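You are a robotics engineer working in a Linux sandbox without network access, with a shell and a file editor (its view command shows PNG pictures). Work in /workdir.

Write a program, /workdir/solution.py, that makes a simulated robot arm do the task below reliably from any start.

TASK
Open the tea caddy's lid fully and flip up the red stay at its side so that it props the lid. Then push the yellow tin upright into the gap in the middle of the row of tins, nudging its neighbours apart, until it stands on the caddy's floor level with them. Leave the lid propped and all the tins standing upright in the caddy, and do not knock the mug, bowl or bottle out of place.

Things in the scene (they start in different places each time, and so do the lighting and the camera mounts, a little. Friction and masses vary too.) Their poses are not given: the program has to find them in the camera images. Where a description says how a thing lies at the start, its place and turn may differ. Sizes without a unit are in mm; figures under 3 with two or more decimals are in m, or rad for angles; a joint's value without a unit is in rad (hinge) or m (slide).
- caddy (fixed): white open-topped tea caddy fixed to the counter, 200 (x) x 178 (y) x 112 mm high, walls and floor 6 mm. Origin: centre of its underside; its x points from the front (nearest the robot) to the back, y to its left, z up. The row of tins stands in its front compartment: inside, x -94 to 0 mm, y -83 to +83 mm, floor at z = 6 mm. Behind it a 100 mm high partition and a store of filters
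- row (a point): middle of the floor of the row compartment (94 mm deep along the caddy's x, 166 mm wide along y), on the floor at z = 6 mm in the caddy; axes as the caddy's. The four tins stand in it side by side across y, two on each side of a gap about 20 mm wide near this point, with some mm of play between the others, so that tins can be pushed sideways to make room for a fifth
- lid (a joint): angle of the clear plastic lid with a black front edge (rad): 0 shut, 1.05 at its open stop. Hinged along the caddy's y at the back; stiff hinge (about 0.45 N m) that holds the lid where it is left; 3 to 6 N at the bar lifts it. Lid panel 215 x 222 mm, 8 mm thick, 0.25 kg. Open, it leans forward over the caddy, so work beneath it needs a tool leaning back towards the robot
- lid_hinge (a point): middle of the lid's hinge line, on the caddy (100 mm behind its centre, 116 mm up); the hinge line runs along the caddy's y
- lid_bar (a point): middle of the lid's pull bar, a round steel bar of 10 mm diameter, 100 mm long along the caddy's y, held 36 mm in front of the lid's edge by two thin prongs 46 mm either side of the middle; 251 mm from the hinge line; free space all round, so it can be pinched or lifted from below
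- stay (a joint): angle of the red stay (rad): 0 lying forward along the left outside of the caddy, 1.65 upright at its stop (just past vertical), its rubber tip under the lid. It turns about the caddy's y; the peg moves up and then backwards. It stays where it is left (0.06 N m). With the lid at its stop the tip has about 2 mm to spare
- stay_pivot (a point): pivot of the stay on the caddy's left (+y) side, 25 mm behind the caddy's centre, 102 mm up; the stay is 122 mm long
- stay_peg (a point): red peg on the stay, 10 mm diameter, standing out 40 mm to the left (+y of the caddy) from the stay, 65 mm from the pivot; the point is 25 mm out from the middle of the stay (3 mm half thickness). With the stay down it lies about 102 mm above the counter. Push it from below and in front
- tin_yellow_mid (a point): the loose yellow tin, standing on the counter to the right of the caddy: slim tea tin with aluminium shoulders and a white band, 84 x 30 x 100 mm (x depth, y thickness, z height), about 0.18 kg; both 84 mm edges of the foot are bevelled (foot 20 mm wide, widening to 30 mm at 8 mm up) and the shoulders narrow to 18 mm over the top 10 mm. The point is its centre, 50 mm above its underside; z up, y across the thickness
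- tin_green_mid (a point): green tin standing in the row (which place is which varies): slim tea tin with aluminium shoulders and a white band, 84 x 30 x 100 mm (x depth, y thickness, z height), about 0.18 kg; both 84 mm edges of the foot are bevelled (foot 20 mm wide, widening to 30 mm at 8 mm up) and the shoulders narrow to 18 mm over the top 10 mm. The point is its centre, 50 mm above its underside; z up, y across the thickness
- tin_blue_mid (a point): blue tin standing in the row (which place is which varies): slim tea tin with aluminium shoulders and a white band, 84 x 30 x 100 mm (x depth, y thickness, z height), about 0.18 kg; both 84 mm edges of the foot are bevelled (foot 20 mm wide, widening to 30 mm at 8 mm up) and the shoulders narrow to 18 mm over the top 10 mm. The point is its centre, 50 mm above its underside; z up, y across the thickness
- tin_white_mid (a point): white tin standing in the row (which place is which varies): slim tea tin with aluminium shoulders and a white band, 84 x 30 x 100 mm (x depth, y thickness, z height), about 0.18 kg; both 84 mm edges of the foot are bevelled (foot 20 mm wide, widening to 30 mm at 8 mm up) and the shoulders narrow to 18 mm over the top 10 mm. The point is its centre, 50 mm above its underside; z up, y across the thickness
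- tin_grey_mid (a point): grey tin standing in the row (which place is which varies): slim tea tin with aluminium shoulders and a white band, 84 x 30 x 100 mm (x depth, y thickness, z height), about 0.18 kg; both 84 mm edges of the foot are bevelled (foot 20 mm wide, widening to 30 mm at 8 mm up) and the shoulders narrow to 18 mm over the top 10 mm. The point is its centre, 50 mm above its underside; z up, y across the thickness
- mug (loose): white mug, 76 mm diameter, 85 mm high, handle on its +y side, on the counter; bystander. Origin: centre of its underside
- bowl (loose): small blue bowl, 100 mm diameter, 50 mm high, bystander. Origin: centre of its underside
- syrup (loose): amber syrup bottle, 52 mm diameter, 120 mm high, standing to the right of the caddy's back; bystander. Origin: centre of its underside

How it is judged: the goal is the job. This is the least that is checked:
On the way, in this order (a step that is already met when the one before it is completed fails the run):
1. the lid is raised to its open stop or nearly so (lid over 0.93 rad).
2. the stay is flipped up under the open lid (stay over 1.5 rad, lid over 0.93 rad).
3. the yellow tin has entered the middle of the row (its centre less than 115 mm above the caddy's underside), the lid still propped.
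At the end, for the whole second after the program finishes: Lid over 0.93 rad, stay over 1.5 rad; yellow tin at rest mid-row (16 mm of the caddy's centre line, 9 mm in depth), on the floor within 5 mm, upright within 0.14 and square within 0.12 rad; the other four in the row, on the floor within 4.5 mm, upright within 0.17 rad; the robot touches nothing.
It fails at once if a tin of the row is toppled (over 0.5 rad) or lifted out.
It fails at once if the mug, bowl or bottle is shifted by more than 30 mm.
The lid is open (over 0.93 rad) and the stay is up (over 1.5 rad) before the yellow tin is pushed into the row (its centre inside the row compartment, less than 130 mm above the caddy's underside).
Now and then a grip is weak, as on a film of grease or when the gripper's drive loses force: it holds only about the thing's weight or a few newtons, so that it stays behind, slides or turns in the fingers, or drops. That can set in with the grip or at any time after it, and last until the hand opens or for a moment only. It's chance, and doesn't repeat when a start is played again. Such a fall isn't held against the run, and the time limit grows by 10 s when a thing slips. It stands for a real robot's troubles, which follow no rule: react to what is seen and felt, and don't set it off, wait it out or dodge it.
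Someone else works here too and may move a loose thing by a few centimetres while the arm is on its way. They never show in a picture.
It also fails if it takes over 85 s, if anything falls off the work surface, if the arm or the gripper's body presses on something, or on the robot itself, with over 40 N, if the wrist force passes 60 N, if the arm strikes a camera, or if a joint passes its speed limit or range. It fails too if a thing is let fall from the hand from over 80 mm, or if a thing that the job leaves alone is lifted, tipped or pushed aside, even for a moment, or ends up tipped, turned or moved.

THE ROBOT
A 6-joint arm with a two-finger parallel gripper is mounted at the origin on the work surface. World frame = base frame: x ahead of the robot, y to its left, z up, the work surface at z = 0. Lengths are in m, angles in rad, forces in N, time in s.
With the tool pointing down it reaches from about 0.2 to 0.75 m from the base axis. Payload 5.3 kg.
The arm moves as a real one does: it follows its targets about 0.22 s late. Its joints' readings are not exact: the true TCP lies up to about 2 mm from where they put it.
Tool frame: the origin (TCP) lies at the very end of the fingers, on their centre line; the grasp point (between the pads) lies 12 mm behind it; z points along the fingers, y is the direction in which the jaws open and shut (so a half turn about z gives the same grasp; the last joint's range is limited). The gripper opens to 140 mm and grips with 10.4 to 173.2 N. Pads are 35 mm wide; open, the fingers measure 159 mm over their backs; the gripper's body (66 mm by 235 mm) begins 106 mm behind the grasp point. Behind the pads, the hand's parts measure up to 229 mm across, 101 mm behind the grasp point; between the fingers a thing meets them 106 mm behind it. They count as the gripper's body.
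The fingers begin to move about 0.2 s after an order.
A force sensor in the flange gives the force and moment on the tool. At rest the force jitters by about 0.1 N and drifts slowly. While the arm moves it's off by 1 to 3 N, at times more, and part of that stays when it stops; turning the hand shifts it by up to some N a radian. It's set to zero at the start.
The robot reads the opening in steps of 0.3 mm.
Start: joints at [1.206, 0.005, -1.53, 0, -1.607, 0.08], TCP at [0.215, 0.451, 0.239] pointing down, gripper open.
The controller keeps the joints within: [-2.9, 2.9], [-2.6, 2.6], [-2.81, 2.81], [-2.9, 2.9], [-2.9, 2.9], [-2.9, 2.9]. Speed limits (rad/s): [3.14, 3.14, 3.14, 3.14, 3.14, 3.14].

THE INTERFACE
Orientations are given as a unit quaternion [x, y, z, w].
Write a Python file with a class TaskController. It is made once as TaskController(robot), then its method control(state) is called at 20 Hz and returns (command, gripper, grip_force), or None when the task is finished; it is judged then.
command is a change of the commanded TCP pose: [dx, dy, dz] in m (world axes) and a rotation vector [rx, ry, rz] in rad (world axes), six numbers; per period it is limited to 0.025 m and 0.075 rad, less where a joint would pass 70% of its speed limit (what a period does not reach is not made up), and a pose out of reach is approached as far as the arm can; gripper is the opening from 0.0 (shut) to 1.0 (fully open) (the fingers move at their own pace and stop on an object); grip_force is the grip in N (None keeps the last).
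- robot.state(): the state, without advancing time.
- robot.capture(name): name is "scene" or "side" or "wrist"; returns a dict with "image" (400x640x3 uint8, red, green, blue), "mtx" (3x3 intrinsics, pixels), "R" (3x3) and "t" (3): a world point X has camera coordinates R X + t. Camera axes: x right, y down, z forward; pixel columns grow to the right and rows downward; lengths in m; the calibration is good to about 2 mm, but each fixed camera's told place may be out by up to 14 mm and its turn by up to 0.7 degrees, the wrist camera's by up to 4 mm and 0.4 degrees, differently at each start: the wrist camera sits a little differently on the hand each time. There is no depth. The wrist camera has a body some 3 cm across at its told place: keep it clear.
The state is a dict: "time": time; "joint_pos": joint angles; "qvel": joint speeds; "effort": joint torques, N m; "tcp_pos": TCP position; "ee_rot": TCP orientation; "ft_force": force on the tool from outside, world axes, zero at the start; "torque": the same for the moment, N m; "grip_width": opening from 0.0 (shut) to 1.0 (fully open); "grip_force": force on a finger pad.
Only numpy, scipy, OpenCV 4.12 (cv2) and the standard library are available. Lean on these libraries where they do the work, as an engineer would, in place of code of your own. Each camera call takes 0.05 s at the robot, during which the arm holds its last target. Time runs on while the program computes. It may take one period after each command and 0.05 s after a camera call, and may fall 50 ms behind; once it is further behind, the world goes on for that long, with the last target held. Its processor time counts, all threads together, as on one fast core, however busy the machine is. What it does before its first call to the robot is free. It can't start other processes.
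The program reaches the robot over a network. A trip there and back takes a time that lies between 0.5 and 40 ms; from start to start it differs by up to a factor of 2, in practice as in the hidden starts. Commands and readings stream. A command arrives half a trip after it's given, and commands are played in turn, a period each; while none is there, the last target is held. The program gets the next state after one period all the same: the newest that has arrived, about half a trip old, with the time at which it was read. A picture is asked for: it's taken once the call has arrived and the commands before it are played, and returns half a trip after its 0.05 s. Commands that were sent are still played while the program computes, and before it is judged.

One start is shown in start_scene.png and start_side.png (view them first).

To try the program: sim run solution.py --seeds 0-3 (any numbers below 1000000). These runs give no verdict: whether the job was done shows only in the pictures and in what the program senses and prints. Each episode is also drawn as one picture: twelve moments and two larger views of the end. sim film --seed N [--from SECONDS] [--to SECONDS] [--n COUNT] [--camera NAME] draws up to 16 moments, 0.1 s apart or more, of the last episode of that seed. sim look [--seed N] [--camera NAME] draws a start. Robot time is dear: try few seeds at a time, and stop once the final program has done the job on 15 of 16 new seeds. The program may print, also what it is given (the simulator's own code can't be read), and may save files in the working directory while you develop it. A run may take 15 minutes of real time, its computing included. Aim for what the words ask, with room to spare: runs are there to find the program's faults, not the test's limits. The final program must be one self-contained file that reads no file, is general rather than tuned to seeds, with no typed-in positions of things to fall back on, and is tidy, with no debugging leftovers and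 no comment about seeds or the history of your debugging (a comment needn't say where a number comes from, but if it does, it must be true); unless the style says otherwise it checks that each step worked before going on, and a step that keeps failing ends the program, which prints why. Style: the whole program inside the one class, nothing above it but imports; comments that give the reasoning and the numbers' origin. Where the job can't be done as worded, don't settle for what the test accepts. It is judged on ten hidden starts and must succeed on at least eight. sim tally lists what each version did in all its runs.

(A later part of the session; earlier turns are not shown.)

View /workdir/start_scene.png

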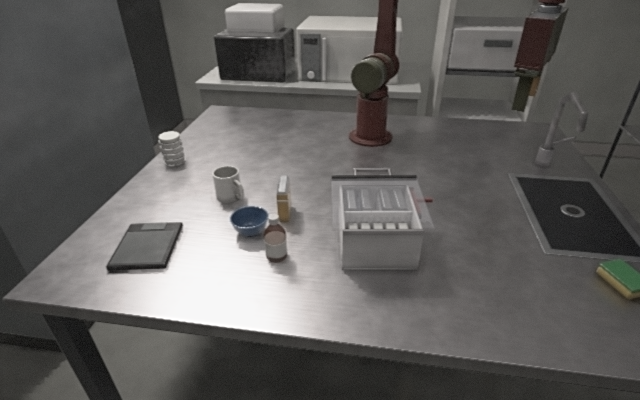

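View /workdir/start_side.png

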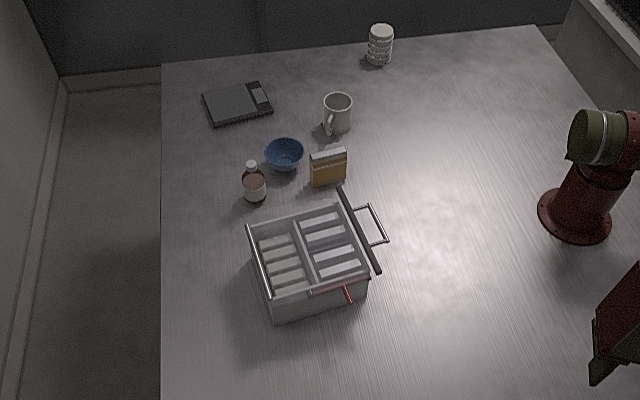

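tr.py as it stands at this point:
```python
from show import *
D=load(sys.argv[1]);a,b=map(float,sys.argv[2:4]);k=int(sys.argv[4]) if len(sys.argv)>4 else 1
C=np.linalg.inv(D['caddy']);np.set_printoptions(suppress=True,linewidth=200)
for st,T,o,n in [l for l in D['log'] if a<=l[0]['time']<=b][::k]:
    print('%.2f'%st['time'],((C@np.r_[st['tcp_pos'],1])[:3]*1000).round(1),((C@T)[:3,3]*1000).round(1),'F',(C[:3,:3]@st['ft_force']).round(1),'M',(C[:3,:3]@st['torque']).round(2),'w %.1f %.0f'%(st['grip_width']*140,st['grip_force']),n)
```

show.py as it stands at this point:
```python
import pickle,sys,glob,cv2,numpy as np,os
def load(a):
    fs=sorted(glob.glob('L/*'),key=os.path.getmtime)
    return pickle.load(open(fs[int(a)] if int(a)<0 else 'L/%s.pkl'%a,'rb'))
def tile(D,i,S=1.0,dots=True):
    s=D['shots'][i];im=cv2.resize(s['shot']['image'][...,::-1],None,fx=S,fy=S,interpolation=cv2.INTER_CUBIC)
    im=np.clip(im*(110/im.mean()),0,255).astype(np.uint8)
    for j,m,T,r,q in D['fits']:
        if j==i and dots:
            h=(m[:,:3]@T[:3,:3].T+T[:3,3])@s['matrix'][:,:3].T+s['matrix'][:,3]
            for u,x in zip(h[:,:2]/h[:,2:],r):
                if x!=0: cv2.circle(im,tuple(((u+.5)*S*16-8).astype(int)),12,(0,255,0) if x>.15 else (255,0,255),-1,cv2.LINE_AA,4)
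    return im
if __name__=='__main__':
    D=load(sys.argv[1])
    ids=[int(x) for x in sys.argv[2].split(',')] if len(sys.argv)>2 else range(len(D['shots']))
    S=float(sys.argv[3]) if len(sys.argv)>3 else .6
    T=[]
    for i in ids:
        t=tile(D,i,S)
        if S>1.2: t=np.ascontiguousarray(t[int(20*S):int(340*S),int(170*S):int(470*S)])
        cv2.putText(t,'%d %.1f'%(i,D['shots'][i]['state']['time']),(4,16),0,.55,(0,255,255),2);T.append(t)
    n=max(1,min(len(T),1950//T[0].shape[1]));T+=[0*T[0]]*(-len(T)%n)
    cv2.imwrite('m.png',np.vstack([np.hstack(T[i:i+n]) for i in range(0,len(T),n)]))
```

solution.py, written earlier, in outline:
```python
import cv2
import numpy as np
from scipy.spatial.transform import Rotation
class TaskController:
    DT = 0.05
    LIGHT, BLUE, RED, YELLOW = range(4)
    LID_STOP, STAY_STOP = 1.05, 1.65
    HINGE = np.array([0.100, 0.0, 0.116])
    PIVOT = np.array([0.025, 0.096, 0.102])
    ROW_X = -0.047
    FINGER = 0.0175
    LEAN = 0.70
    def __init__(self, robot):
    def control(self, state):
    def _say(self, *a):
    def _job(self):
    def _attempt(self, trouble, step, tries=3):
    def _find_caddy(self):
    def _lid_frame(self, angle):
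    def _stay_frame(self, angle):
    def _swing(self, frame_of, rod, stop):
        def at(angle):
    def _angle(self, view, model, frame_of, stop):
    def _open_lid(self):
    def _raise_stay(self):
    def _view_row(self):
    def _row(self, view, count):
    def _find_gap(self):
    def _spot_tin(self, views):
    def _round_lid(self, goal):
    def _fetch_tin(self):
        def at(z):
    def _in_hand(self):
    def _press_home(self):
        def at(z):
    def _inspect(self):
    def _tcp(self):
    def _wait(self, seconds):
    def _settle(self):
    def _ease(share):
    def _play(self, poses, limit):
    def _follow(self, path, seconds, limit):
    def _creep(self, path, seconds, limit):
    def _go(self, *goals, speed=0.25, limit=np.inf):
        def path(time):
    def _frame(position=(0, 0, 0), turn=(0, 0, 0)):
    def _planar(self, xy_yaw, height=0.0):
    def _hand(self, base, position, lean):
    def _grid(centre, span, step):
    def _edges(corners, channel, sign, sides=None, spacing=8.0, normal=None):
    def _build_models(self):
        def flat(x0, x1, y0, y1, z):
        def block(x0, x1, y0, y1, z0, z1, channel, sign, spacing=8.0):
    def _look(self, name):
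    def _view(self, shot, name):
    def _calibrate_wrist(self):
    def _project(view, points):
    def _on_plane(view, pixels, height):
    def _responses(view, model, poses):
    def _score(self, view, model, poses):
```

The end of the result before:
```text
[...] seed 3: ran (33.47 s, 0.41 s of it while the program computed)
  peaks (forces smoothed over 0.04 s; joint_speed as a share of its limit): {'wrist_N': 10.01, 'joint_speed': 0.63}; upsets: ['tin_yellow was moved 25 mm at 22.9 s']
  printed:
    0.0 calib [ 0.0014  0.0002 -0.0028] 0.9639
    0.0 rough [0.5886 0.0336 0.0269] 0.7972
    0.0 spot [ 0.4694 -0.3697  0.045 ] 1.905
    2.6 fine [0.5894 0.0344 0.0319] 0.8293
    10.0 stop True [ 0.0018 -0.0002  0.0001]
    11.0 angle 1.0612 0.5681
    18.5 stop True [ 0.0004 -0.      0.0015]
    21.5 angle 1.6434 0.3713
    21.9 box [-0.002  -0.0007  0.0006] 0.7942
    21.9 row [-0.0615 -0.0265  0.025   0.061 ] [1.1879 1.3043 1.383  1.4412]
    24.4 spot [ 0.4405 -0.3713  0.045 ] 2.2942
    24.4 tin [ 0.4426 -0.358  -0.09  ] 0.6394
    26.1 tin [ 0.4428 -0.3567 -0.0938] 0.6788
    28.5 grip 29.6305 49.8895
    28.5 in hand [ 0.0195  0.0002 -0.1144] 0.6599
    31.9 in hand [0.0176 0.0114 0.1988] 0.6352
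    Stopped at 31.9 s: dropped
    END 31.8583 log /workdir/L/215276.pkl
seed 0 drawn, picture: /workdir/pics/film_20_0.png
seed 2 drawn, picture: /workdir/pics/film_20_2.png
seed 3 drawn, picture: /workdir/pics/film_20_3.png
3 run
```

```bash
cd /workdir; python3 tr.py 215269 25.4 32.7 3; python3 tr.py 215276 28 32 2; python3 show.py 215269 7,10,11,12,14 1.3; cp m.png m1.png; python3 show.py 215276 11,12,13,14 .75;
```

View /workdir/m1.png

View /workdir/m.png

```text
25.42 [-108.1 -209.9  131.8] [-109.5 -220.7  132.1] F [-1.3 -1.4 -0.6] M [-0.65  1.37 -0.02] w 56.0 0 _attempt/_fetch_tin/_go/_play
25.73 [-107.8 -208.8  131.6] [-106.9 -219.5  128.8] F [-1.6 -1.8 -0.1] M [-0.66  1.35 -0.03] w 56.0 0 _attempt/_fetch_tin/_go/_play
25.88 [-107.6 -207.   130.6] [-101.7 -217.   122. ] F [-1.2 -2.1  0.2] M [-0.68  1.37 -0.04] w 56.0 0 _attempt/_fetch_tin/_go/_play
26.02 [-104.1 -205.4  127.9] [ -94.6 -213.5  112.5] F [-1.2 -1.4  0.4] M [-0.67  1.36 -0.03] w 56.0 0 _attempt/_fetch_tin/_go/_play
26.18 [ -96.7 -205.1  122.9] [ -86.5 -209.7  101.9] F [-1.6 -2.5  0.5] M [-0.67  1.3  -0.07] w 56.0 0 _attempt/_fetch_tin/_go/_play
26.32 [ -90.5 -201.5  112.3] [ -78.6 -205.9   91.4] F [-2.3 -1.6  0.2] M [-0.65  1.36 -0.03] w 56.0 0 _attempt/_fetch_tin/_go/_play
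26.48 [ -83.4 -197.4  101. ] [ -72.  -202.7   82.8] F [-0.6 -1.6 -0.5] M [-0.64  1.37 -0.02] w 56.0 0 _attempt/_fetch_tin/_go/_play
26.62 [ -76.3 -193.7   90.6] [ -67.6 -200.7   77. ] F [-1.1 -1.8  0.2] M [-0.65  1.37 -0.01] w 56.0 0 _attempt/_fetch_tin/_go/_play
26.77 [ -70.4 -190.8   82.5] [ -66.1 -199.9   75. ] F [-1.  -1.2  0.2] M [-0.66  1.37 -0.03] w 56.0 0 _attempt/_fetch_tin/_go/_play
26.93 [ -66.6 -188.9   77.3] [ -66.1 -199.9   75. ] F [-1.6 -1.6 -0.6] M [-0.65  1.37 -0.03] w 56.0 0 _attempt/_fetch_tin/_settle/_wait
27.07 [ -65.  -188.2   75.2] [ -66.1 -199.9   75. ] F [-1.3 -1.6 -0.5] M [-0.63  1.36 -0.03] w 56.0 0 _attempt/_fetch_tin/_settle
27.23 [ -64.5 -188.1   74.6] [ -66.1 -199.9   75. ] F [-0.8 -1.7 -0.6] M [-0.64  1.37 -0.02] w 56.0 0 _attempt/_fetch_tin/_wait
27.38 [ -64.4 -188.    74.4] [ -66.1 -199.9   75. ] F [-1.7 -1.8 -0.4] M [-0.64  1.36 -0.01] w 56.0 0 _attempt/_fetch_tin/_wait
27.52 [ -64.2 -188.1   74.4] [ -66.1 -199.9   75. ] F [-0.9 -2.4  0.1] M [-0.69  1.28 -0.09] w 44.0 0 _attempt/_fetch_tin/_wait
27.68 [ -64.  -188.2   74.5] [ -66.1 -199.9   75. ] F [-1.8 -2.8  3.9] M [-0.65  0.92 -0.15] w 29.9 49 _attempt/_fetch_tin/_wait
27.82 [ -64.  -188.2   74.6] [ -66.1 -199.9   75.9] F [-2.  -2.6  3.7] M [-0.65  0.94 -0.15] w 29.9 49 _attempt/_fetch_tin/_go/_play
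28.12 [ -64.  -188.2   74.5] [ -66.1 -199.9   89.3] F [-2.  -2.8  3.6] M [-0.65  0.93 -0.16] w 29.9 49 _attempt/_fetch_tin/_go/_play
28.27 [ -64.5 -187.1   75.1] [ -66.1 -199.9  115.5] F [ 0.3 -2.2 -2.1] M [-0.83  1.47 -0.11] w 29.9 49 _attempt/_fetch_tin/_go/_play
28.42 [ -66.7 -185.4   88.3] [ -66.1 -199.9  148.2] F [-1.4 -1.4 -3.5] M [-0.8   1.74 -0.01] w 29.9 49 _attempt/_fetch_tin/_go/_play
28.57 [ -64.9 -186.4  115.9] [ -66.1 -199.9  179.6] F [-0.6 -1.6 -2.8] M [-0.76  1.62 -0.03] w 29.9 49 _attempt/_fetch_tin/_go/_play
28.72 [ -64.2 -186.6  146.6] [ -66.1 -199.9  202. ] F [ 0.8 -1.5 -2. ] M [-0.74  1.58 -0.02] w 29.9 49 _attempt/_fetch_tin/_go/_play
28.87 [ -63.9 -186.8  175. ] [ -66.1 -199.9  210. ] F [-0.  -0.7 -1.8] M [-0.73  1.54 -0.01] w 29.9 49 _attempt/_fetch_tin/_go/_play
29.02 [ -64.  -187.4  195.7] [ -65.3 -194.1  210. ] F [-1.2 -1.7 -1.5] M [-0.71  1.51 -0.04] w 29.9 49 _attempt/_fetch_tin/_go/_play
29.17 [ -64.1 -186.   204.7] [ -62.6 -173.2  210. ] F [-1.6 -3.  -2.7] M [-0.9   1.71 -0.09] w 29.9 49 _attempt/_fetch_tin/_go/_play
29.32 [ -62.6 -174.8  211.3] [ -58.3 -140.3  210. ] F [-0.8 -3.1 -2. ] M [-0.83  1.53 -0.12] w 29.9 49 _attempt/_fetch_tin/_go/_play
29.47 [ -60.  -153.   211.4] [ -53.2 -100.8  210. ] F [ 0.6 -3.4 -1.9] M [-0.74  1.63 -0.1 ] w 29.9 49 _attempt/_fetch_tin/_go/_play
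29.62 [ -57.7 -123.6  208.9] [-48.1 -61.  210. ] F [-0.7 -2.  -2. ] M [-0.5   1.67 -0.02] w 29.9 49 _attempt/_fetch_tin/_go/_play
29.77 [-55.2 -94.2 206.9] [-43.7 -27.5 210. ] F [-2.5 -1.5 -2.4] M [-0.38  1.69 -0.03] w 29.9 49 _attempt/_fetch_tin/_go/_play
29.92 [-51.6 -65.5 206.2] [-40.9  -5.7 210. ] F [-2.4 -2.8 -3.8] M [-0.24  1.72 -0.02] w 29.9 49 _attempt/_fetch_tin/_go/_play
30.07 [-46.9 -38.4 210.9] [-40.   1. 210.] F [-0.4 -0.7 -2.5] M [-0.06  1.67  0.05] w 29.9 49 _attempt/_fetch_tin/_go/_play
30.22 [-42.9 -18.7 214.5] [-40.   1. 210.] F [-2.2  0.5 -2. ] M [0.05 1.74 0.09] w 29.9 49 _attempt/_fetch_tin/_settle/_wait
30.37 [-40.9  -9.4 216.3] [-40.   1. 210.] F [-1.6 -0.9 -1.8] M [-0.01  1.76  0.05] w 29.9 49 _attempt/_fetch_tin/_settle
30.52 [-41.1  -7.1 213.6] [-40.   1. 210.] F [-1.8 -1.2 -1.9] M [-0.04  1.78 -0.  ] w 29.9 49 _attempt/_fetch_tin/_settle
30.67 [-41.7  -6.8 209.9] [-40.   1. 210.] F [-2.  -1.5 -1.8] M [-0.03  1.77  0.  ] w 29.9 49 _attempt/_fetch_tin/_settle
30.82 [-41.5  -6.4 208.5] [-40.    1.  209.1] F [-1.5 -1.5 -1.8] M [-0.06  1.77 -0.02] w 29.9 49 _attempt/_fetch_tin/_go/_play
31.18 [-41.3  -6.1 207.5] [-40.    1.  198.8] F [-2.  -1.8 -1.3] M [-0.05  1.74 -0.01] w 29.9 49 _attempt/_fetch_tin/_go/_play
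31.32 [-41.2  -5.9 203.7] [-40.   1. 192.] F [-1.  -1.8 -1.1] M [-0.05  1.71 -0.01] w 29.9 49 _attempt/_fetch_tin/_go/_play
31.48 [-41.5  -5.9 195.6] [-40.    1.  188.3] F [-1.8 -1.  -2.2] M [-0.06  1.81 -0.01] w 29.9 49 _attempt/_fetch_tin/_creep/_play
31.62 [-41.5  -5.7 190. ] [-40.    1.  184.6] F [-1.6 -1.4 -1.9] M [-0.05  1.77 -0.02] w 29.9 49 _attempt/_fetch_tin/_creep/_play
31.77 [-41.3  -5.5 186. ] [-40.    1.  180.8] F [-0.8 -2.   0.8] M [-0.08  0.9  -0.09] w 29.9 49 _attempt/_fetch_tin/_creep/_play
31.93 [-39.8  -5.3 184.8] [-39.8  -5.3 184.8] F [-0.8 -4.7  9.2] M [-1.    0.11 -0.48] w 29.6 50 _attempt/_fetch_tin/_creep/_play
32.08 [-38.4  -6.1 184. ] [-39.8  -5.3 184.8] F [-1.5  2.1 10.8] M [1.14 0.15 0.4 ] w 29.6 50 _attempt/_fetch_tin/_settle/_wait
32.23 [-37.8  -7.1 182.6] [-39.8  -5.3 184.8] F [ 4.8  4.2 20.2] M [ 1.61 -2.72  0.59] w 29.6 50 _attempt/_fetch_tin/_settle
32.38 [-38.2  -8.3 182.3] [-39.8  -5.3 184.8] F [ 4.5  4.8 19.2] M [ 1.69 -2.43  0.63] w 29.6 50 _attempt/_fetch_tin/_settle
32.52 [-38.3  -8.6 182.3] [-39.8  -5.3 184.8] F [ 3.6  4.8 19.5] M [ 1.77 -2.32  0.67] w 29.6 50 _attempt/_fetch_tin/_settle
32.67 [-38.4  -8.7 182.3] [-39.8  -5.3 184.8] F [ 3.6  4.8 19. ] M [ 1.81 -2.3   0.67] w 29.6 50 _attempt/_fetch_tin/_wait
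28.02 [-150.4 -385.9   75.2] [-150.3 -386.3   75. ] F [-0.5 -2.6  0. ] M [ 0.15  1.5  -0.03] w 56.0 0 _attempt/_fetch_tin/_wait
28.12 [-150.4 -385.9   75.2] [-150.3 -386.3   75. ] F [-0.4 -2.7 -0.1] M [ 0.19  1.51 -0.04] w 52.5 0 _attempt/_fetch_tin/_wait
28.23 [-150.4 -385.9   75.2] [-150.3 -386.3   75. ] F [-1.2 -1.4  0.3] M [0.85 1.68 0.27] w 29.6 49 _attempt/_fetch_tin/_wait
28.32 [-150.4 -385.9   75.1] [-150.3 -386.3   75. ] F [-0.3 -3.   0.1] M [ 0.07  1.53 -0.09] w 29.6 50 _attempt/_fetch_tin/_wait
28.43 [-150.4 -385.9   75.2] [-150.3 -386.3   75. ] F [-0.1 -2.8  0.2] M [ 0.08  1.52 -0.11] w 29.6 50 _attempt/_fetch_tin/_wait
28.66 [-150.4 -385.9   75.2] [-150.3 -386.3   78.7] F [-0.2 -2.9  0.1] M [ 0.07  1.53 -0.1 ] w 29.6 50 _attempt/_fetch_tin/_go/_play
28.76 [-150.4 -385.9   75.2] [-150.3 -386.3   89.3] F [-0.3 -2.8  0.2] M [ 0.08  1.54 -0.1 ] w 29.6 50 _attempt/_fetch_tin/_go/_play
28.86 [-150.3 -385.8   75.1] [-150.3 -386.3  105.7] F [ 0.2 -3.1 -1.6] M [ 0.12  1.72 -0.1 ] w 29.6 50 _attempt/_fetch_tin/_go/_play
28.96 [-150.1 -384.6   79.6] [-150.3 -386.3  126. ] F [-0.1 -2.1 -4.6] M [ 0.28  2.02 -0.  ] w 29.6 50 _attempt/_fetch_tin/_go/_play
29.06 [-150.1 -384.9   92.6] [-150.3 -386.3  148.2] F [ 0.3 -1.5 -3. ] M [0.24 1.8  0.  ] w 29.9 16 _attempt/_fetch_tin/_go/_play
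29.16 [-149.3 -385.9  110.8] [-150.3 -386.3  169.8] F [ 0.3 -1.7 -1.1] M [ 0.18  1.52 -0.01] w 17.3 0 _attempt/_fetch_tin/_go/_play
29.26 [-148.8 -386.5  130.9] [-150.3 -386.3  188.4] F [ 0.  -1.6  0.5] M [ 0.17  1.53 -0.03] w 2.1 0 _attempt/_fetch_tin/_go/_play
29.36 [-148.5 -386.8  151.6] [-150.3 -386.3  202. ] F [ 0.4 -2.   1.3] M [ 0.17  1.5  -0.01] w 0.6 0 _attempt/_fetch_tin/_go/_play
29.46 [-148.4 -386.9  171.1] [-150.3 -386.3  209.1] F [-0.3 -1.4  1. ] M [ 0.16  1.47 -0.02] w 0.6 0 _attempt/_fetch_tin/_go/_play
29.56 [-148.7 -386.8  187.4] [-150.3 -386.1  210. ] F [-0.2 -1.3  1.1] M [ 0.17  1.44 -0.02] w 0.6 0 _attempt/_fetch_tin/_go/_play
29.66 [-149.2 -386.6  199. ] [-148.7 -380.7  210. ] F [-0.1 -1.8  0.7] M [ 0.15  1.42 -0.02] w 0.6 0 _attempt/_fetch_tin/_go/_play
29.76 [-149.4 -385.9  205.2] [-145.2 -368.4  210. ] F [ 0.  -1.9  0.6] M [ 0.12  1.47 -0.07] w 0.6 0 _attempt/_fetch_tin/_go/_play
29.86 [-148.4 -382.7  208.9] [-139.8 -349.7  210. ] F [-0.5 -2.3 -1.1] M [ 0.15  1.64 -0.05] w 0.6 0 _attempt/_fetch_tin/_go/_play
29.96 [-145.1 -375.1  213.6] [-132.8 -325.2  210. ] F [-0.8 -4.   2.2] M [-0.01  1.41 -0.16] w 0.6 0 _attempt/_fetch_tin/_go/_play
30.06 [-141.9 -358.2  212.7] [-124.5 -295.9  210. ] F [-0.2 -2.1 -0.2] M [ 0.11  1.59 -0.07] w 0.6 0 _attempt/_fetch_tin/_go/_play
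30.16 [-136.1 -338.1  212.5] [-115.  -262.8  210. ] F [-0.4 -3.7  1. ] M [ 0.04  1.53 -0.11] w 0.6 0 _attempt/_fetch_tin/_go/_play
30.26 [-128.8 -313.   212.6] [-104.8 -227.2  210. ] F [-1.  -2.5  1. ] M [ 0.05  1.53 -0.1 ] w 0.6 0 _attempt/_fetch_tin/_go/_play
30.36 [-120.2 -283.6  212.4] [ -94.2 -190.3  210. ] F [-0.3 -3.9  1.6] M [ 0.06  1.51 -0.07] w 0.6 0 _attempt/_fetch_tin/_go/_play
30.46 [-111.  -250.9  212. ] [ -83.7 -153.6  210. ] F [-0.  -4.1 -0.6] M [ 0.07  1.5  -0.06] w 0.6 0 _attempt/_fetch_tin/_go/_play
30.56 [-101.5 -216.3  211.3] [ -73.6 -118.3  210. ] F [ 0.5 -2.7  0. ] M [ 0.05  1.5  -0.03] w 0.6 0 _attempt/_fetch_tin/_go/_play
30.66 [ -91.9 -181.2  210.4] [-64.3 -85.8 210. ] F [ 0.7 -3.2  1. ] M [ 0.07  1.51 -0.03] w 0.6 0 _attempt/_fetch_tin/_go/_play
30.76 [ -82.5 -146.8  209.9] [-56.2 -57.2 210. ] F [ 0.1 -2.7 -0.1] M [ 0.09  1.5  -0.01] w 0.6 0 _attempt/_fetch_tin/_go/_play
30.86 [ -73.3 -114.2  209.8] [-49.4 -33.7 210. ] F [ 0.8 -0.4  0.7] M [0.08 1.49 0.02] w 0.6 0 _attempt/_fetch_tin/_go/_play
30.96 [-64.6 -84.1 210.4] [-44.4 -16.1 210. ] F [ 0.4 -0.5 -0.1] M [0.08 1.52 0.03] w 0.6 0 _attempt/_fetch_tin/_go/_play
31.06 [-56.7 -57.7 213.6] [-41.2  -5.  210. ] F [ 1.2 -1.5  1. ] M [0.08 1.45 0.03] w 0.6 0 _attempt/_fetch_tin/_go/_play
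31.16 [-50.3 -35.9 215.4] [-40.   -0.8 210. ] F [ 0.3 -1.2  1.4] M [0.09 1.45 0.05] w 0.6 0 _attempt/_fetch_tin/_go/_play
31.26 [-46.1 -19.8 215.4] [-40.   -0.7 210. ] F [-0.4  0.2 -0.3] M [0.1  1.48 0.07] w 0.6 0 _attempt/_fetch_tin/_settle/_wait
31.36 [-43.8  -9.9 214.9] [-40.   -0.7 210. ] F [ 0.5 -0.8 -1.1] M [0.07 1.53 0.05] w 0.6 0 _attempt/_fetch_tin/_settle/_wait
31.46 [-42.1  -4.6 214.4] [-40.   -0.7 210. ] F [ 0.3 -1.   0.3] M [0.04 1.5  0.03] w 0.6 0 _attempt/_fetch_tin/_settle/_wait
31.56 [-40.9  -2.3 213.4] [-40.   -0.7 210. ] F [-0.1 -1.1 -0.1] M [-0.    1.52 -0.01] w 0.6 0 _attempt/_fetch_tin/_settle
31.66 [-40.3  -1.4 212.5] [-40.   -0.7 210. ] F [-0.2 -1.7  0.4] M [-0.01  1.53 -0.01] w 0.6 0 _attempt/_fetch_tin/_settle
31.76 [-39.9  -1.  211.9] [-40.   -0.7 210. ] F [-0.1 -2.2  0.2] M [-0.01  1.52 -0.02] w 0.6 0 _attempt/_fetch_tin/_settle
31.86 [-39.8  -0.9 211.4] [-40.   -0.7 210. ] F [-0.  -2.   0.4] M [-0.01  1.53 -0.03] w 0.6 0
```

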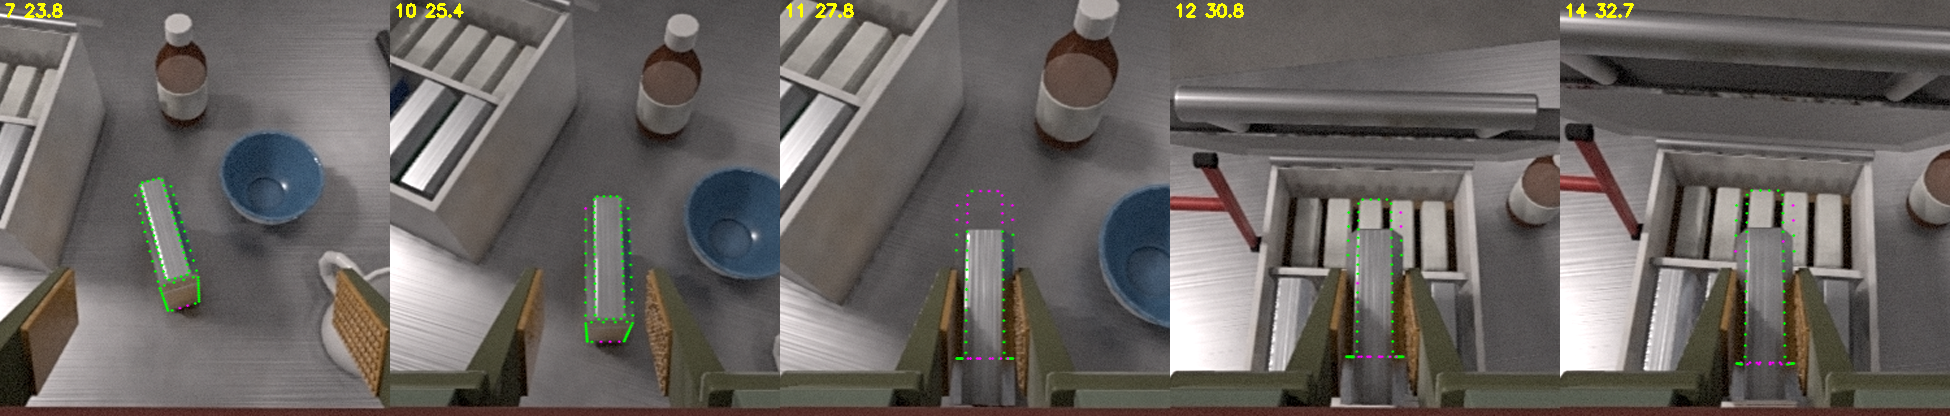

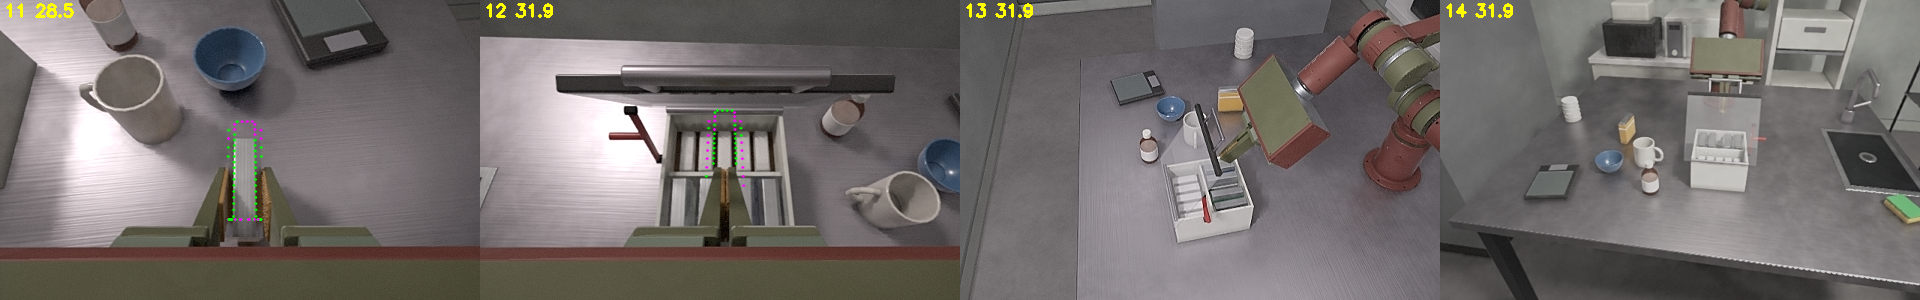

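```bash
cd /workdir; cat > qv.py <<'E'
from show import *
for a in sys.argv[1:]:
    D=load(a);q=np.array([l[0]['joint_pos'] for l in D['log']]);print(a,q.min(0).round(2),q.max(0).round(2))
    v=np.array([l[0]['qvel'] for l in D['log']]);m=abs(v).max(1)
    for i in range(5,len(m)-5):
        if m[i]>1.3 and m[i]==m[max(0,i-10):i+10].max(): print('  %.1f'%D['log'][i][0]['time'],v[i].round(2),q[i].round(2),D['log'][i][3])
E
python3 qv.py 215269 215271 215276; python3 tr.py 215269 4 11 4 | cut -c1-90;python3 tr.py 215276 14 19 3 | cut -c1-90; python3 -c "
from show import *
T=[]
for a,i in (('215269',11),('215269',12),('215271',11),('215271',12),('215276',11),('215022',12),('215022',14)):
    T.append(tile(load(a),i,3.5,False)[520:1220,1000:1275])
cv2.imwrite('m.png',np.hstack(T))
"
```

View /workdir/m.png

```text
215269 [-0.83 -0.85 -2.59 -0.71 -1.61 -1.41] [ 1.21  0.01 -1.53  0.77 -0.58  1.2 ]
  22.7 [-1.43  0.06  0.22  1.35 -0.28 -2.14] [-0.2  -0.77 -2.43  0.09 -0.81 -0.15] _attempt/_fetch_tin/_go/_play
  29.9 [ 1.13 -0.06 -0.18 -1.35  0.27  2.16] [-0.11 -0.54 -2.21  0.1  -0.81 -0.16] _attempt/_fetch_tin/_go/_play
215271 [-0.94 -0.86 -2.58 -0.71 -1.61 -1.21] [ 1.21  0.02 -1.53  0.69 -0.58  1.18]
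  22.7 [-1.33  0.42  0.41  1.36 -0.15 -2.15] [-0.26 -0.62 -2.35  0.13 -0.73 -0.2 ] _attempt/_fetch_tin/_go/_play
  30.4 [ 1.26 -0.17 -0.24 -1.26  0.18  1.98] [-0.23 -0.53 -2.2   0.09 -0.8  -0.14] _attempt/_fetch_tin/_go/_play
215276 [-1.26 -1.06 -2.64 -0.6  -1.61 -1.49] [ 1.21  0.01 -1.53  0.77 -0.54  0.96]
  22.8 [-1.61  0.39  0.32  1.17 -0.39 -1.97] [-0.33 -0.8  -2.42  0.29 -0.88 -0.46] _attempt/_fetch_tin/_go/_play
  30.8 [ 1.3  -0.19 -0.2  -0.93  0.28  1.51] [-0.29 -0.64 -2.24  0.23 -0.88 -0.36] _attempt/_fetch_tin/_go/_play
4.03 [-182.9    1.7  119.1] [-169.2   -0.    97.2] F [-1.9 -1.5  0. ] M [0.04 1.37 0.02] w
4.22 [-173.5    2.9  106.9] [-154.4    0.    79.3] F [-2.1 -0.9  0.3] M [-0.01  1.39 -0.02
4.42 [-160.     2.9   90. ] [-148.1    0.    71.5] F [-2.4 -1.4 -0.3] M [-0.01  1.36 -0.02
4.62 [-151.     2.2   77.9] [-148.1    0.    71.5] F [-1.5 -1.7 -0.3] M [-0.01  1.37 -0.02
4.83 [-148.4    1.1   73.5] [-148.1    0.    71.5] F [-1.3 -0.9 -0.5] M [-0.01  1.36 -0.03
5.03 [-147.9    0.5   72.4] [-148.1    0.    71.6] F [-1.3 -1.3 -0.2] M [-0.01  1.36 -0.01
5.22 [-147.9    0.3   72.1] [-148.4    0.    75.4] F [-1.6 -1.2 -0.2] M [-0.01  1.36 -0.02
5.42 [-147.9    0.3   72.2] [-148.9    0.    84. ] F [-1.6 -1.   0.1] M [-0.01  1.37 -0.01
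5.62 [-149.1   -2.5   77.1] [-149.2    0.    97.1] F [-1.9 -1.4 -0.3] M [ 0.01  1.39 -0.01
5.83 [-148.6   -1.7   91. ] [-148.7    0.   114.1] F [-1.9 -1.6 -0.1] M [ 0.01  1.36 -0.01
6.03 [-148.9   -1.   106.5] [-146.7    0.   134.4] F [-2.5 -2.3 -3.1] M [-0.25  1.95 -0.21
6.22 [-147.3    0.3  126.1] [-142.7    0.   156.8] F [-2.5 -2.9 -3.2] M [-0.29  1.97 -0.25
6.42 [-144.3    2.4  148.3] [-136.2    0.1  180.4] F [-2.4 -2.4 -3.8] M [-0.18  1.95 -0.15
6.62 [-138.2    2.3  173.6] [-127.2    0.1  203.9] F [-2.9 -0.9 -3. ] M [0.17 1.93 0.13] w
6.83 [-130.6    1.2  195.6] [-115.9    0.1  226.3] F [-1.9  0.  -2.4] M [0.17 1.96 0.16] w
7.03 [-120.4    0.7  218.1] [-102.7    0.1  246.7] F [-2.4 -0.4 -3.3] M [0.06 1.93 0.05] w
7.22 [-108.3    0.6  239.3] [-88.6   0.1 264.4] F [-2.5 -1.3 -3.4] M [0.02 1.93 0.01] w 0.
7.42 [-94.8   0.6 258.2] [-74.6   0.2 279. ] F [-2.6 -2.3 -3.6] M [ 0.02  1.95 -0.01] w 0.
7.62 [-80.8   0.6 273.5] [-61.6   0.2 290.4] F [-2.4 -1.4 -3.1] M [0.07 1.95 0.05] w 0.6 1
7.83 [-67.4   0.6 285.8] [-50.6   0.2 298.8] F [-2.9 -1.3 -2.9] M [0.14 1.97 0.11] w 0.6 1
8.03 [-55.6   0.6 295.3] [-42.5   0.2 304.4] F [-2.4 -0.5 -2.9] M [0.19 1.99 0.15] w 0.6 1
8.22 [-46.2   0.6 302.1] [-37.8   0.2 307.3] F [-2.9 -0.7 -3.5] M [0.23 1.98 0.18] w 0.6 1
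8.43 [-40.1   0.6 306.1] [-36.7   0.2 308. ] F [-1.5 -0.2 -3.4] M [0.27 2.   0.23] w 0.6 1
8.62 [-37.4   0.6 308. ] [-36.7   0.2 308. ] F [-2.6 -0.5 -3.4] M [0.27 2.01 0.21] w 0.6 1
8.82 [-36.7   0.6 308.4] [-35.5   0.2 308.7] F [-2.4 -0.5 -3.7] M [0.29 2.04 0.23] w 0.6 1
9.03 [-35.8   0.5 308.9] [-33.8   0.2 309.7] F [-2.7 -0.4 -3.8] M [0.3  2.05 0.23] w 0.6 1
9.22 [-34.4   0.5 309.8] [-32.2   0.3 310.7] F [-2.4 -0.3 -4.2] M [0.29 2.03 0.24] w 0.6 1
9.43 [-32.7   0.5 310.8] [-30.5   0.3 311.6] F [-2.9  0.1 -3.2] M [0.31 2.04 0.26] w 0.6 1
9.62 [-31.1   0.6 311.7] [-28.9   0.3 312.6] F [-3.4 -0.1 -2.7] M [0.31 2.04 0.27] w 0.6 1
9.82 [-29.4   0.5 312.6] [-27.2   0.3 313.5] F [-3.1  0.3 -3.1] M [0.35 2.04 0.27] w 0.6 1
10.03 [-28.3   0.6 313.2] [-28.3   0.6 313.2] F [-9.3  0.8 -2.1] M [0.4  3.04 0.35] w 0.6 
10.22 [-28.2   0.5 313.2] [-41.2   0.5 314.2] F [-11.1   0.6  -1.2] M [0.46 3.25 0.41] w 0
10.43 [-33.3   1.2 315.6] [-62.9   0.5 315.8] F [-0.6 -1.3  0. ] M [0.05 1.23 0.03] w 0.6 
10.62 [-52.7   0.5 316.5] [-67.2   0.5 316.1] F [-1.7 -1.1 -0.6] M [-0.01  1.42 -0.01] w 0
10.82 [-63.8   0.9 317.1] [-67.2   0.5 316.1] F [-2.2 -2.  -0.3] M [ 0.    1.41 -0.02] w 0
14.03 [-35.7 122.6  50. ] [-34.2 122.7  49.2] F [-0.5 -1.2  0.1] M [ 0.    1.36 -0.01] w 0
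14.18 [-34.5 122.8  49.8] [-34.2 122.7  49.2] F [-0.6 -1.1  0.2] M [-0.02  1.37 -0.02] w 0
14.33 [-34.2 123.   49.8] [-34.6 122.7  50.4] F [-0.4 -1.   0.2] M [-0.01  1.37 -0.03] w 0
14.48 [-34.  123.1  50. ] [-35.8 122.7  54.1] F [-0.4 -1.3 -0.3] M [-0.01  1.4  -0.02] w 0
14.63 [-33.4 123.4  50.8] [-37.3 122.7  60.1] F [-1.3 -1.6 -1.3] M [-0.04  1.48 -0.04] w 0
14.78 [-34.6 121.3  54.5] [-39.  122.7  68. ] F [-0.4 -2.2 -0.9] M [-0.03  1.41 -0.04] w 0
14.93 [-36.6 121.3  61.4] [-40.1 122.7  77.4] F [-0.6 -1.8 -0.2] M [-0.02  1.39 -0.03] w 0
15.08 [-38.5 121.9  69.9] [-40.3 122.7  87.8] F [-1.1 -2.6 -2. ] M [-0.03  1.69 -0.04] w 0
15.23 [-39.5 122.4  79.5] [-39.1 122.7  98.6] F [-1.2 -2.3 -1.5] M [-0.06  1.66 -0.06] w 0
15.38 [-39.3 122.8  90.1] [-36.3 122.7 109. ] F [ 0.3 -1.5 -1.6] M [-0.03  1.66 -0.05] w 0
15.53 [-37.9 123.4 100.7] [-31.9 122.7 118.5] F [-0.1 -2.8 -1.7] M [-0.12  1.69 -0.1 ] w 0
15.68 [-35.4 125.  110.6] [-26.  122.7 126.4] F [ 0.4 -1.9 -1.7] M [-0.13  1.71 -0.12] w 0
15.83 [-30.5 125.4 121.5] [-19.1 122.7 132.6] F [-0.7 -1.6 -2.3] M [ 0.01  1.72 -0.02] w 0
15.98 [-23.9 124.8 130.9] [-11.8 122.7 136.9] F [-0.3 -1.8 -1.1] M [0.18 1.71 0.15] w 0.6 
16.13 [-17.3 124.  135.6] [ -4.6 122.7 139.6] F [-2.2 -1.  -0.1] M [0.17 1.69 0.13] w 0.6 
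16.28 [-10.4 123.1 138.3] [  2.  122.7 140.9] F [-1.4 -1.4  1.1] M [0.07 1.64 0.05] w 0.6 
16.43 [ -4.  122.3 139.9] [  7.4 122.7 141.4] F [-2.2 -1.   0.7] M [0.09 1.6  0.06] w 0.6 
16.58 [  1.3 121.4 140.2] [ 11.3 122.7 141.3] F [-1.8 -0.4 -0.2] M [0.09 1.58 0.07] w 0.6 
16.73 [  6.2 121.1 140.4] [ 13.5 122.7 141.2] F [-1.3 -2.8 -0.3] M [-0.16  1.59 -0.15] w 0
16.88 [ 10.5 121.8 141. ] [ 13.9 122.7 141.2] F [-1.4 -2.3 -0.7] M [-0.2   1.59 -0.18] w 0
17.03 [ 12.7 122.3 141.2] [ 13.9 122.7 141.2] F [-1.  -2.1 -0. ] M [-0.23  1.62 -0.18] w 0
17.18 [ 13.5 122.5 141.3] [ 15.  122.7 141.1] F [-0.6 -2.2 -0.5] M [-0.26  1.66 -0.22] w 0
17.33 [ 14.2 122.7 141.4] [ 16.6 122.7 140.9] F [-1.  -2.6 -0.5] M [-0.28  1.66 -0.23] w 0
17.48 [ 15.5 122.9 141.5] [ 18.2 122.7 140.6] F [-1.2 -2.3 -0.2] M [-0.21  1.63 -0.19] w 0
17.63 [ 17.2 123.  141.5] [ 19.8 122.7 140.4] F [-0.8 -2.2  0.2] M [-0.13  1.56 -0.11] w 0
17.78 [ 18.8 123.1 141.4] [ 21.5 122.7 140.1] F [-0.9 -1.2  0.2] M [-0.03  1.54 -0.05] w 0
17.93 [ 20.3 123.1 141. ] [ 23.1 122.7 139.7] F [-0.8 -1.1  0.4] M [-0.01  1.54  0.  ] w 0
18.08 [ 21.9 123.  140.5] [ 24.7 122.7 139.3] F [-1.  -1.5  0.4] M [0.01 1.52 0.  ] w 0.6 
18.23 [ 23.5 122.9 140.1] [ 26.4 122.7 138.8] F [-0.5 -2.1  0.6] M [-0.01  1.51 -0.01] w 0
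18.38 [ 24.6 122.8 139.2] [ 28.  122.7 138.4] F [-5.5 -1.8  1.9] M [0.06 2.35 0.04] w 0.6 
18.53 [ 25.5 122.7 138.2] [ 21.4 122.7 139.1] F [-8.  -1.7  1.6] M [0.08 2.8  0.04] w 0.6 
18.68 [ 25.5 122.7 138.1] [  6.1 122.8 140.3] F [-7.2 -1.3  0.7] M [0.07 2.72 0.04] w 0.6 
18.83 [ 21.4 124.6 141. ] [ -9.7 122.8 141.5] F [ 2.5 -1.   1.2] M [0.07 1.14 0.04] w 0.6 
18.98 [  5.7 124.  141.7] [-14.  122.8 141.8] F [-1.  -1.4  0.3] M [-0.04  1.42 -0.03] w 0
```

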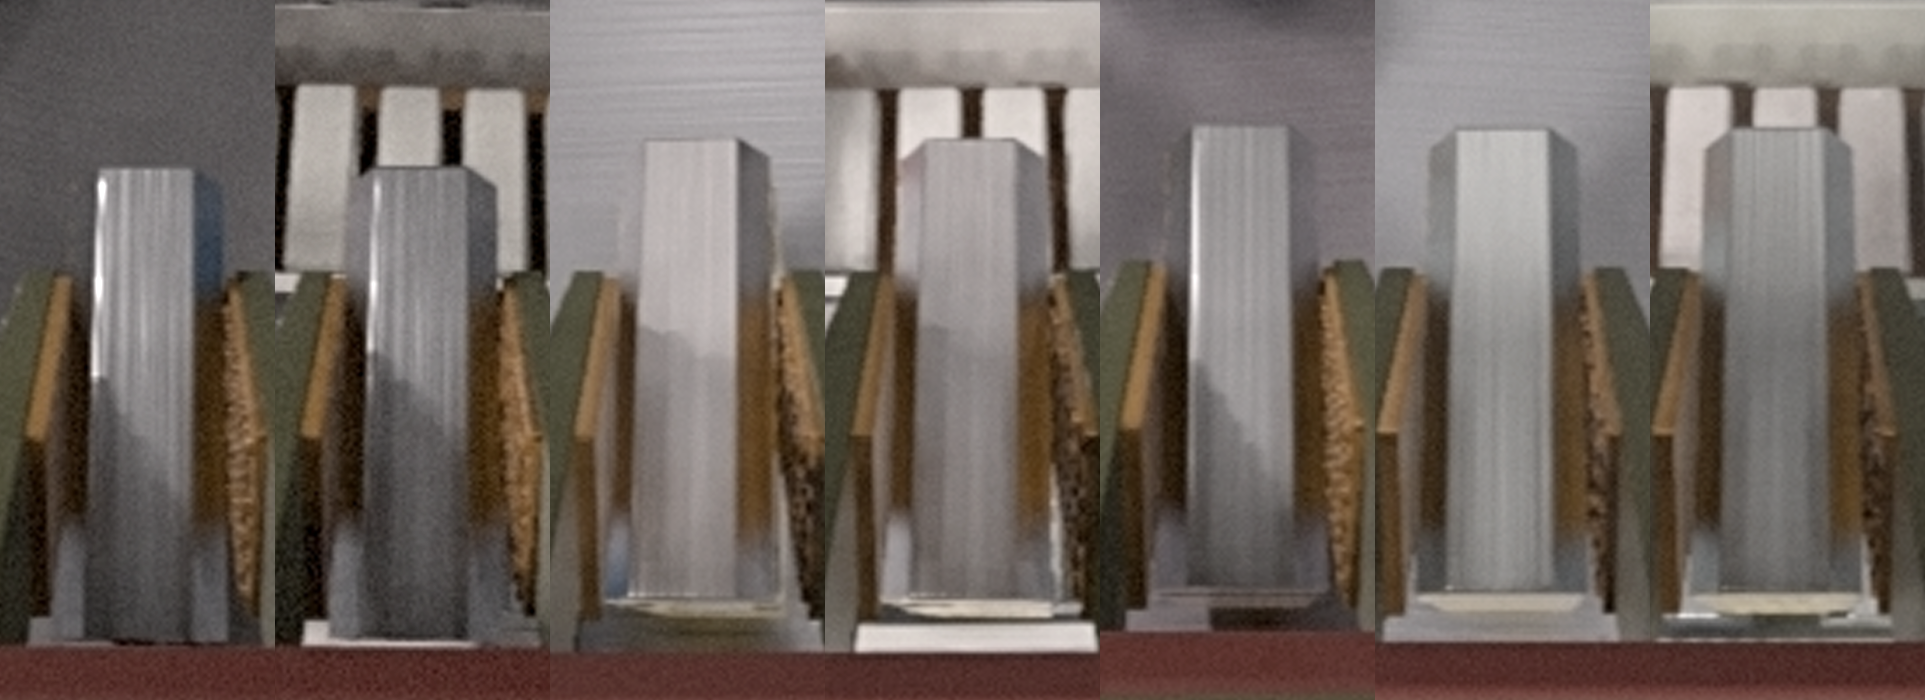

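```bash
cd /workdir; python3 -c "
from show import *
T=[]
for a,i in (('215269',13),('215271',13),('215022',15),('215022',17)):
    D=load(a);s=D['shots'][i];h=s['matrix']@np.r_[s['state']['tcp_pos'],1];u,v=(h[:2]/h[2]*5).astype(int)
    T.append(tile(D,i,5,False)[v-250:v+350,u-260:u+220])
cv2.imwrite('m.png',np.hstack(T))
"
```

View /workdir/m.png

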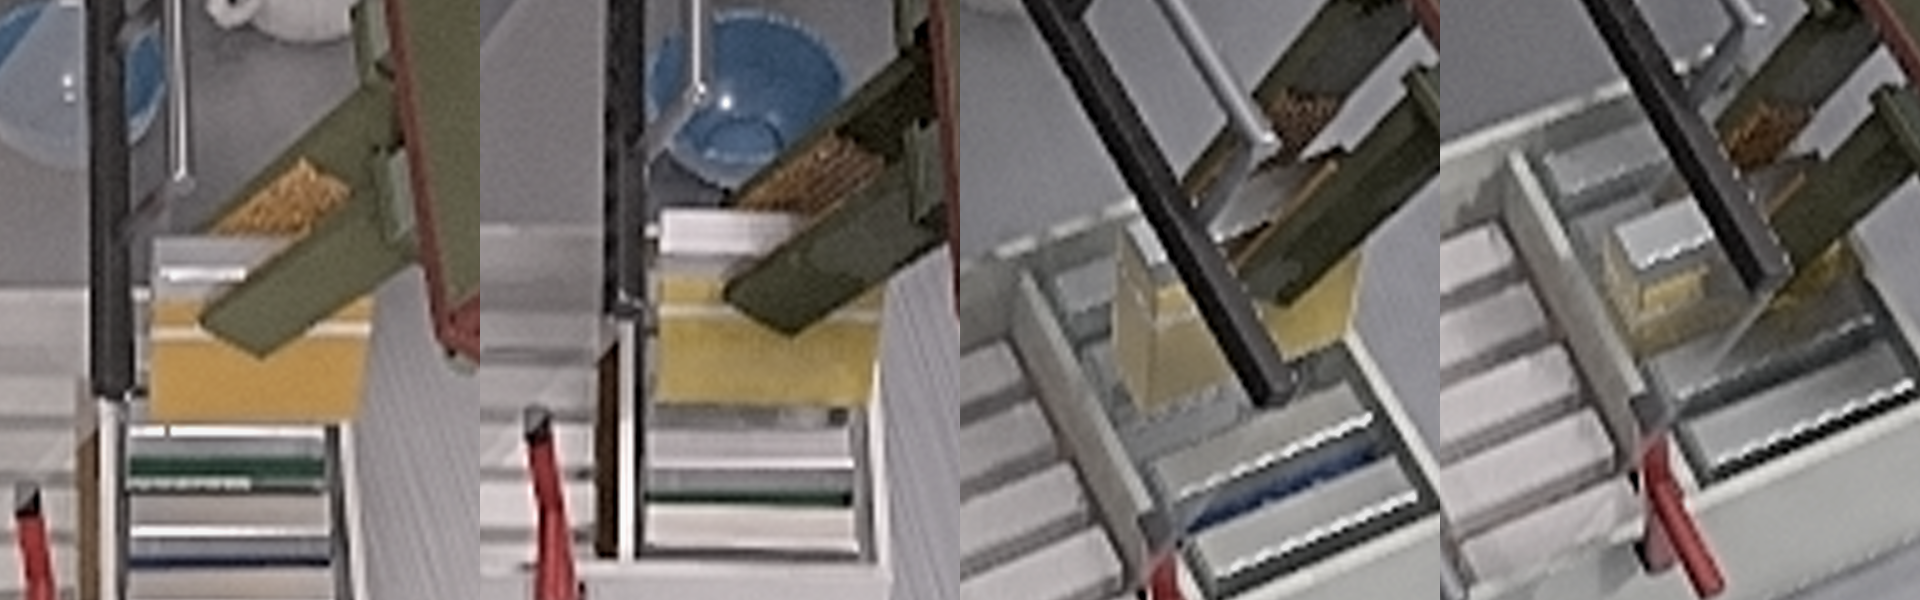

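```bash
cd /workdir; cat > t5.py <<'E'
from show import *
from solution import *
c=TaskController(None);T=[]
def face(z0,z1,sides=None,sg=1): 
    return np.vstack([c._edges([(42*s,15*s,z0),(-42*s,15*s,z0),(-42*s,15*s,z1),(42*s,15*s,z1)],c.YELLOW,sg,sides,4) for s in (1,-1)])
def ends(z0,z1,sides=None): return np.vstack([c._edges([(42*s,-15*s,z0),(42*s,15*s,z0),(42*s,15*s,z1),(42*s,-15*s,z1)],c.YELLOW,1,sides,4) for s in (1,-1)])
m=np.vstack([face(-43,18,(0,1,3)),ends(-46,18,(0,1,3))])
for a,i,h in (('215269',13,(.007,0,.025)),('215271',13,(.007,0,.025)),('215022',15,(.008,0,.022))):
    D=load(a);s=D['shots'][i];c.state=s['state'];v=c._view(s['shot'],'side')
    rough=[f[2] for f in D['fits'] if f[0]==1][0]
    tin=rough@np.linalg.inv(D['caddy'])@c._tcp()@np.linalg.inv(c._hand(np.eye(4),h,.7))
    po=lambda p:tin@c._frame(p[:,:1]*(1,0,0)+p[:,1:2]*(0,0,1),p[:,2:]*(0,1,0))
    p,q=c._fit(v,m,po,(0,0,0),(.02,.03,.3),(.002,.002,.03));print(p.round(4),q)
    X=po(p[None]);D['fits']=[(i,m,X[0],c._responses(v,m,X)[0],q)]
    zs=np.arange(-50,50,2.);pts=np.c_[zs*0-.036,zs*0+.015,zs/1000]@X[0,:3,:3].T+X[0,:3,3]
    pts2=np.c_[zs*0+.036,zs*0+.015,zs/1000]@X[0,:3,:3].T+X[0,:3,3]
    print([(int(z),round(float(y),2)) for z,y in zip(zs,cv2.remap(v['maps'][0],c._project(v,pts2).astype(np.float32)[None],None,1)[0]) if z>8])
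    h=s['matrix']@np.r_[s['state']['tcp_pos'],1];u,w=(h[:2]/h[2]*5).astype(int)
    T.append(tile(D,i,5)[w-250:w+350,u-260:u+220])
cv2.imwrite('m.png',np.hstack(T))
E
python3 t5.py
```

View /workdir/m.png

```text
[-0.0072  0.0058 -0.0112] 0.6233272762088985
[(10, 151.79), (12, 163.91), (14, 172.33), (16, 177.61), (18, 169.9), (20, 159.56), (22, 146.98), (24, 141.39), (26, 138.98), (28, 139.5), (30, 142.49), (32, 146.4), (34, 150.89), (36, 156.03), (38, 160.37), (40, 164.02), (42, 165.85), (44, 170.24), (46, 177.6), (48, 192.49)]
[0.002  0.0008 0.0131] 0.5778110629909641
[(10, 137.08), (12, 143.43), (14, 154.64), (16, 163.23), (18, 168.61), (20, 163.61), (22, 156.27), (24, 148.62), (26, 145.21), (28, 144.78), (30, 146.15), (32, 148.96), (34, 152.34), (36, 154.24), (38, 154.26), (40, 151.3), (42, 147.99), (44, 145.06), (46, 143.69), (48, 149.55)]
[0.0036 0.003  0.0469] 0.4737902630816449
[(10, 143.04), (12, 148.42), (14, 153.17), (16, 154.69), (18, 153.53), (20, 149.83), (22, 145.69), (24, 142.12), (26, 141.2), (28, 142.56), (30, 145.47), (32, 147.95), (34, 147.53), (36, 142.76), (38, 134.81), (40, 126.96), (42, 122.61), (44, 120.82), (46, 120.87), (48, 123.44)]
```

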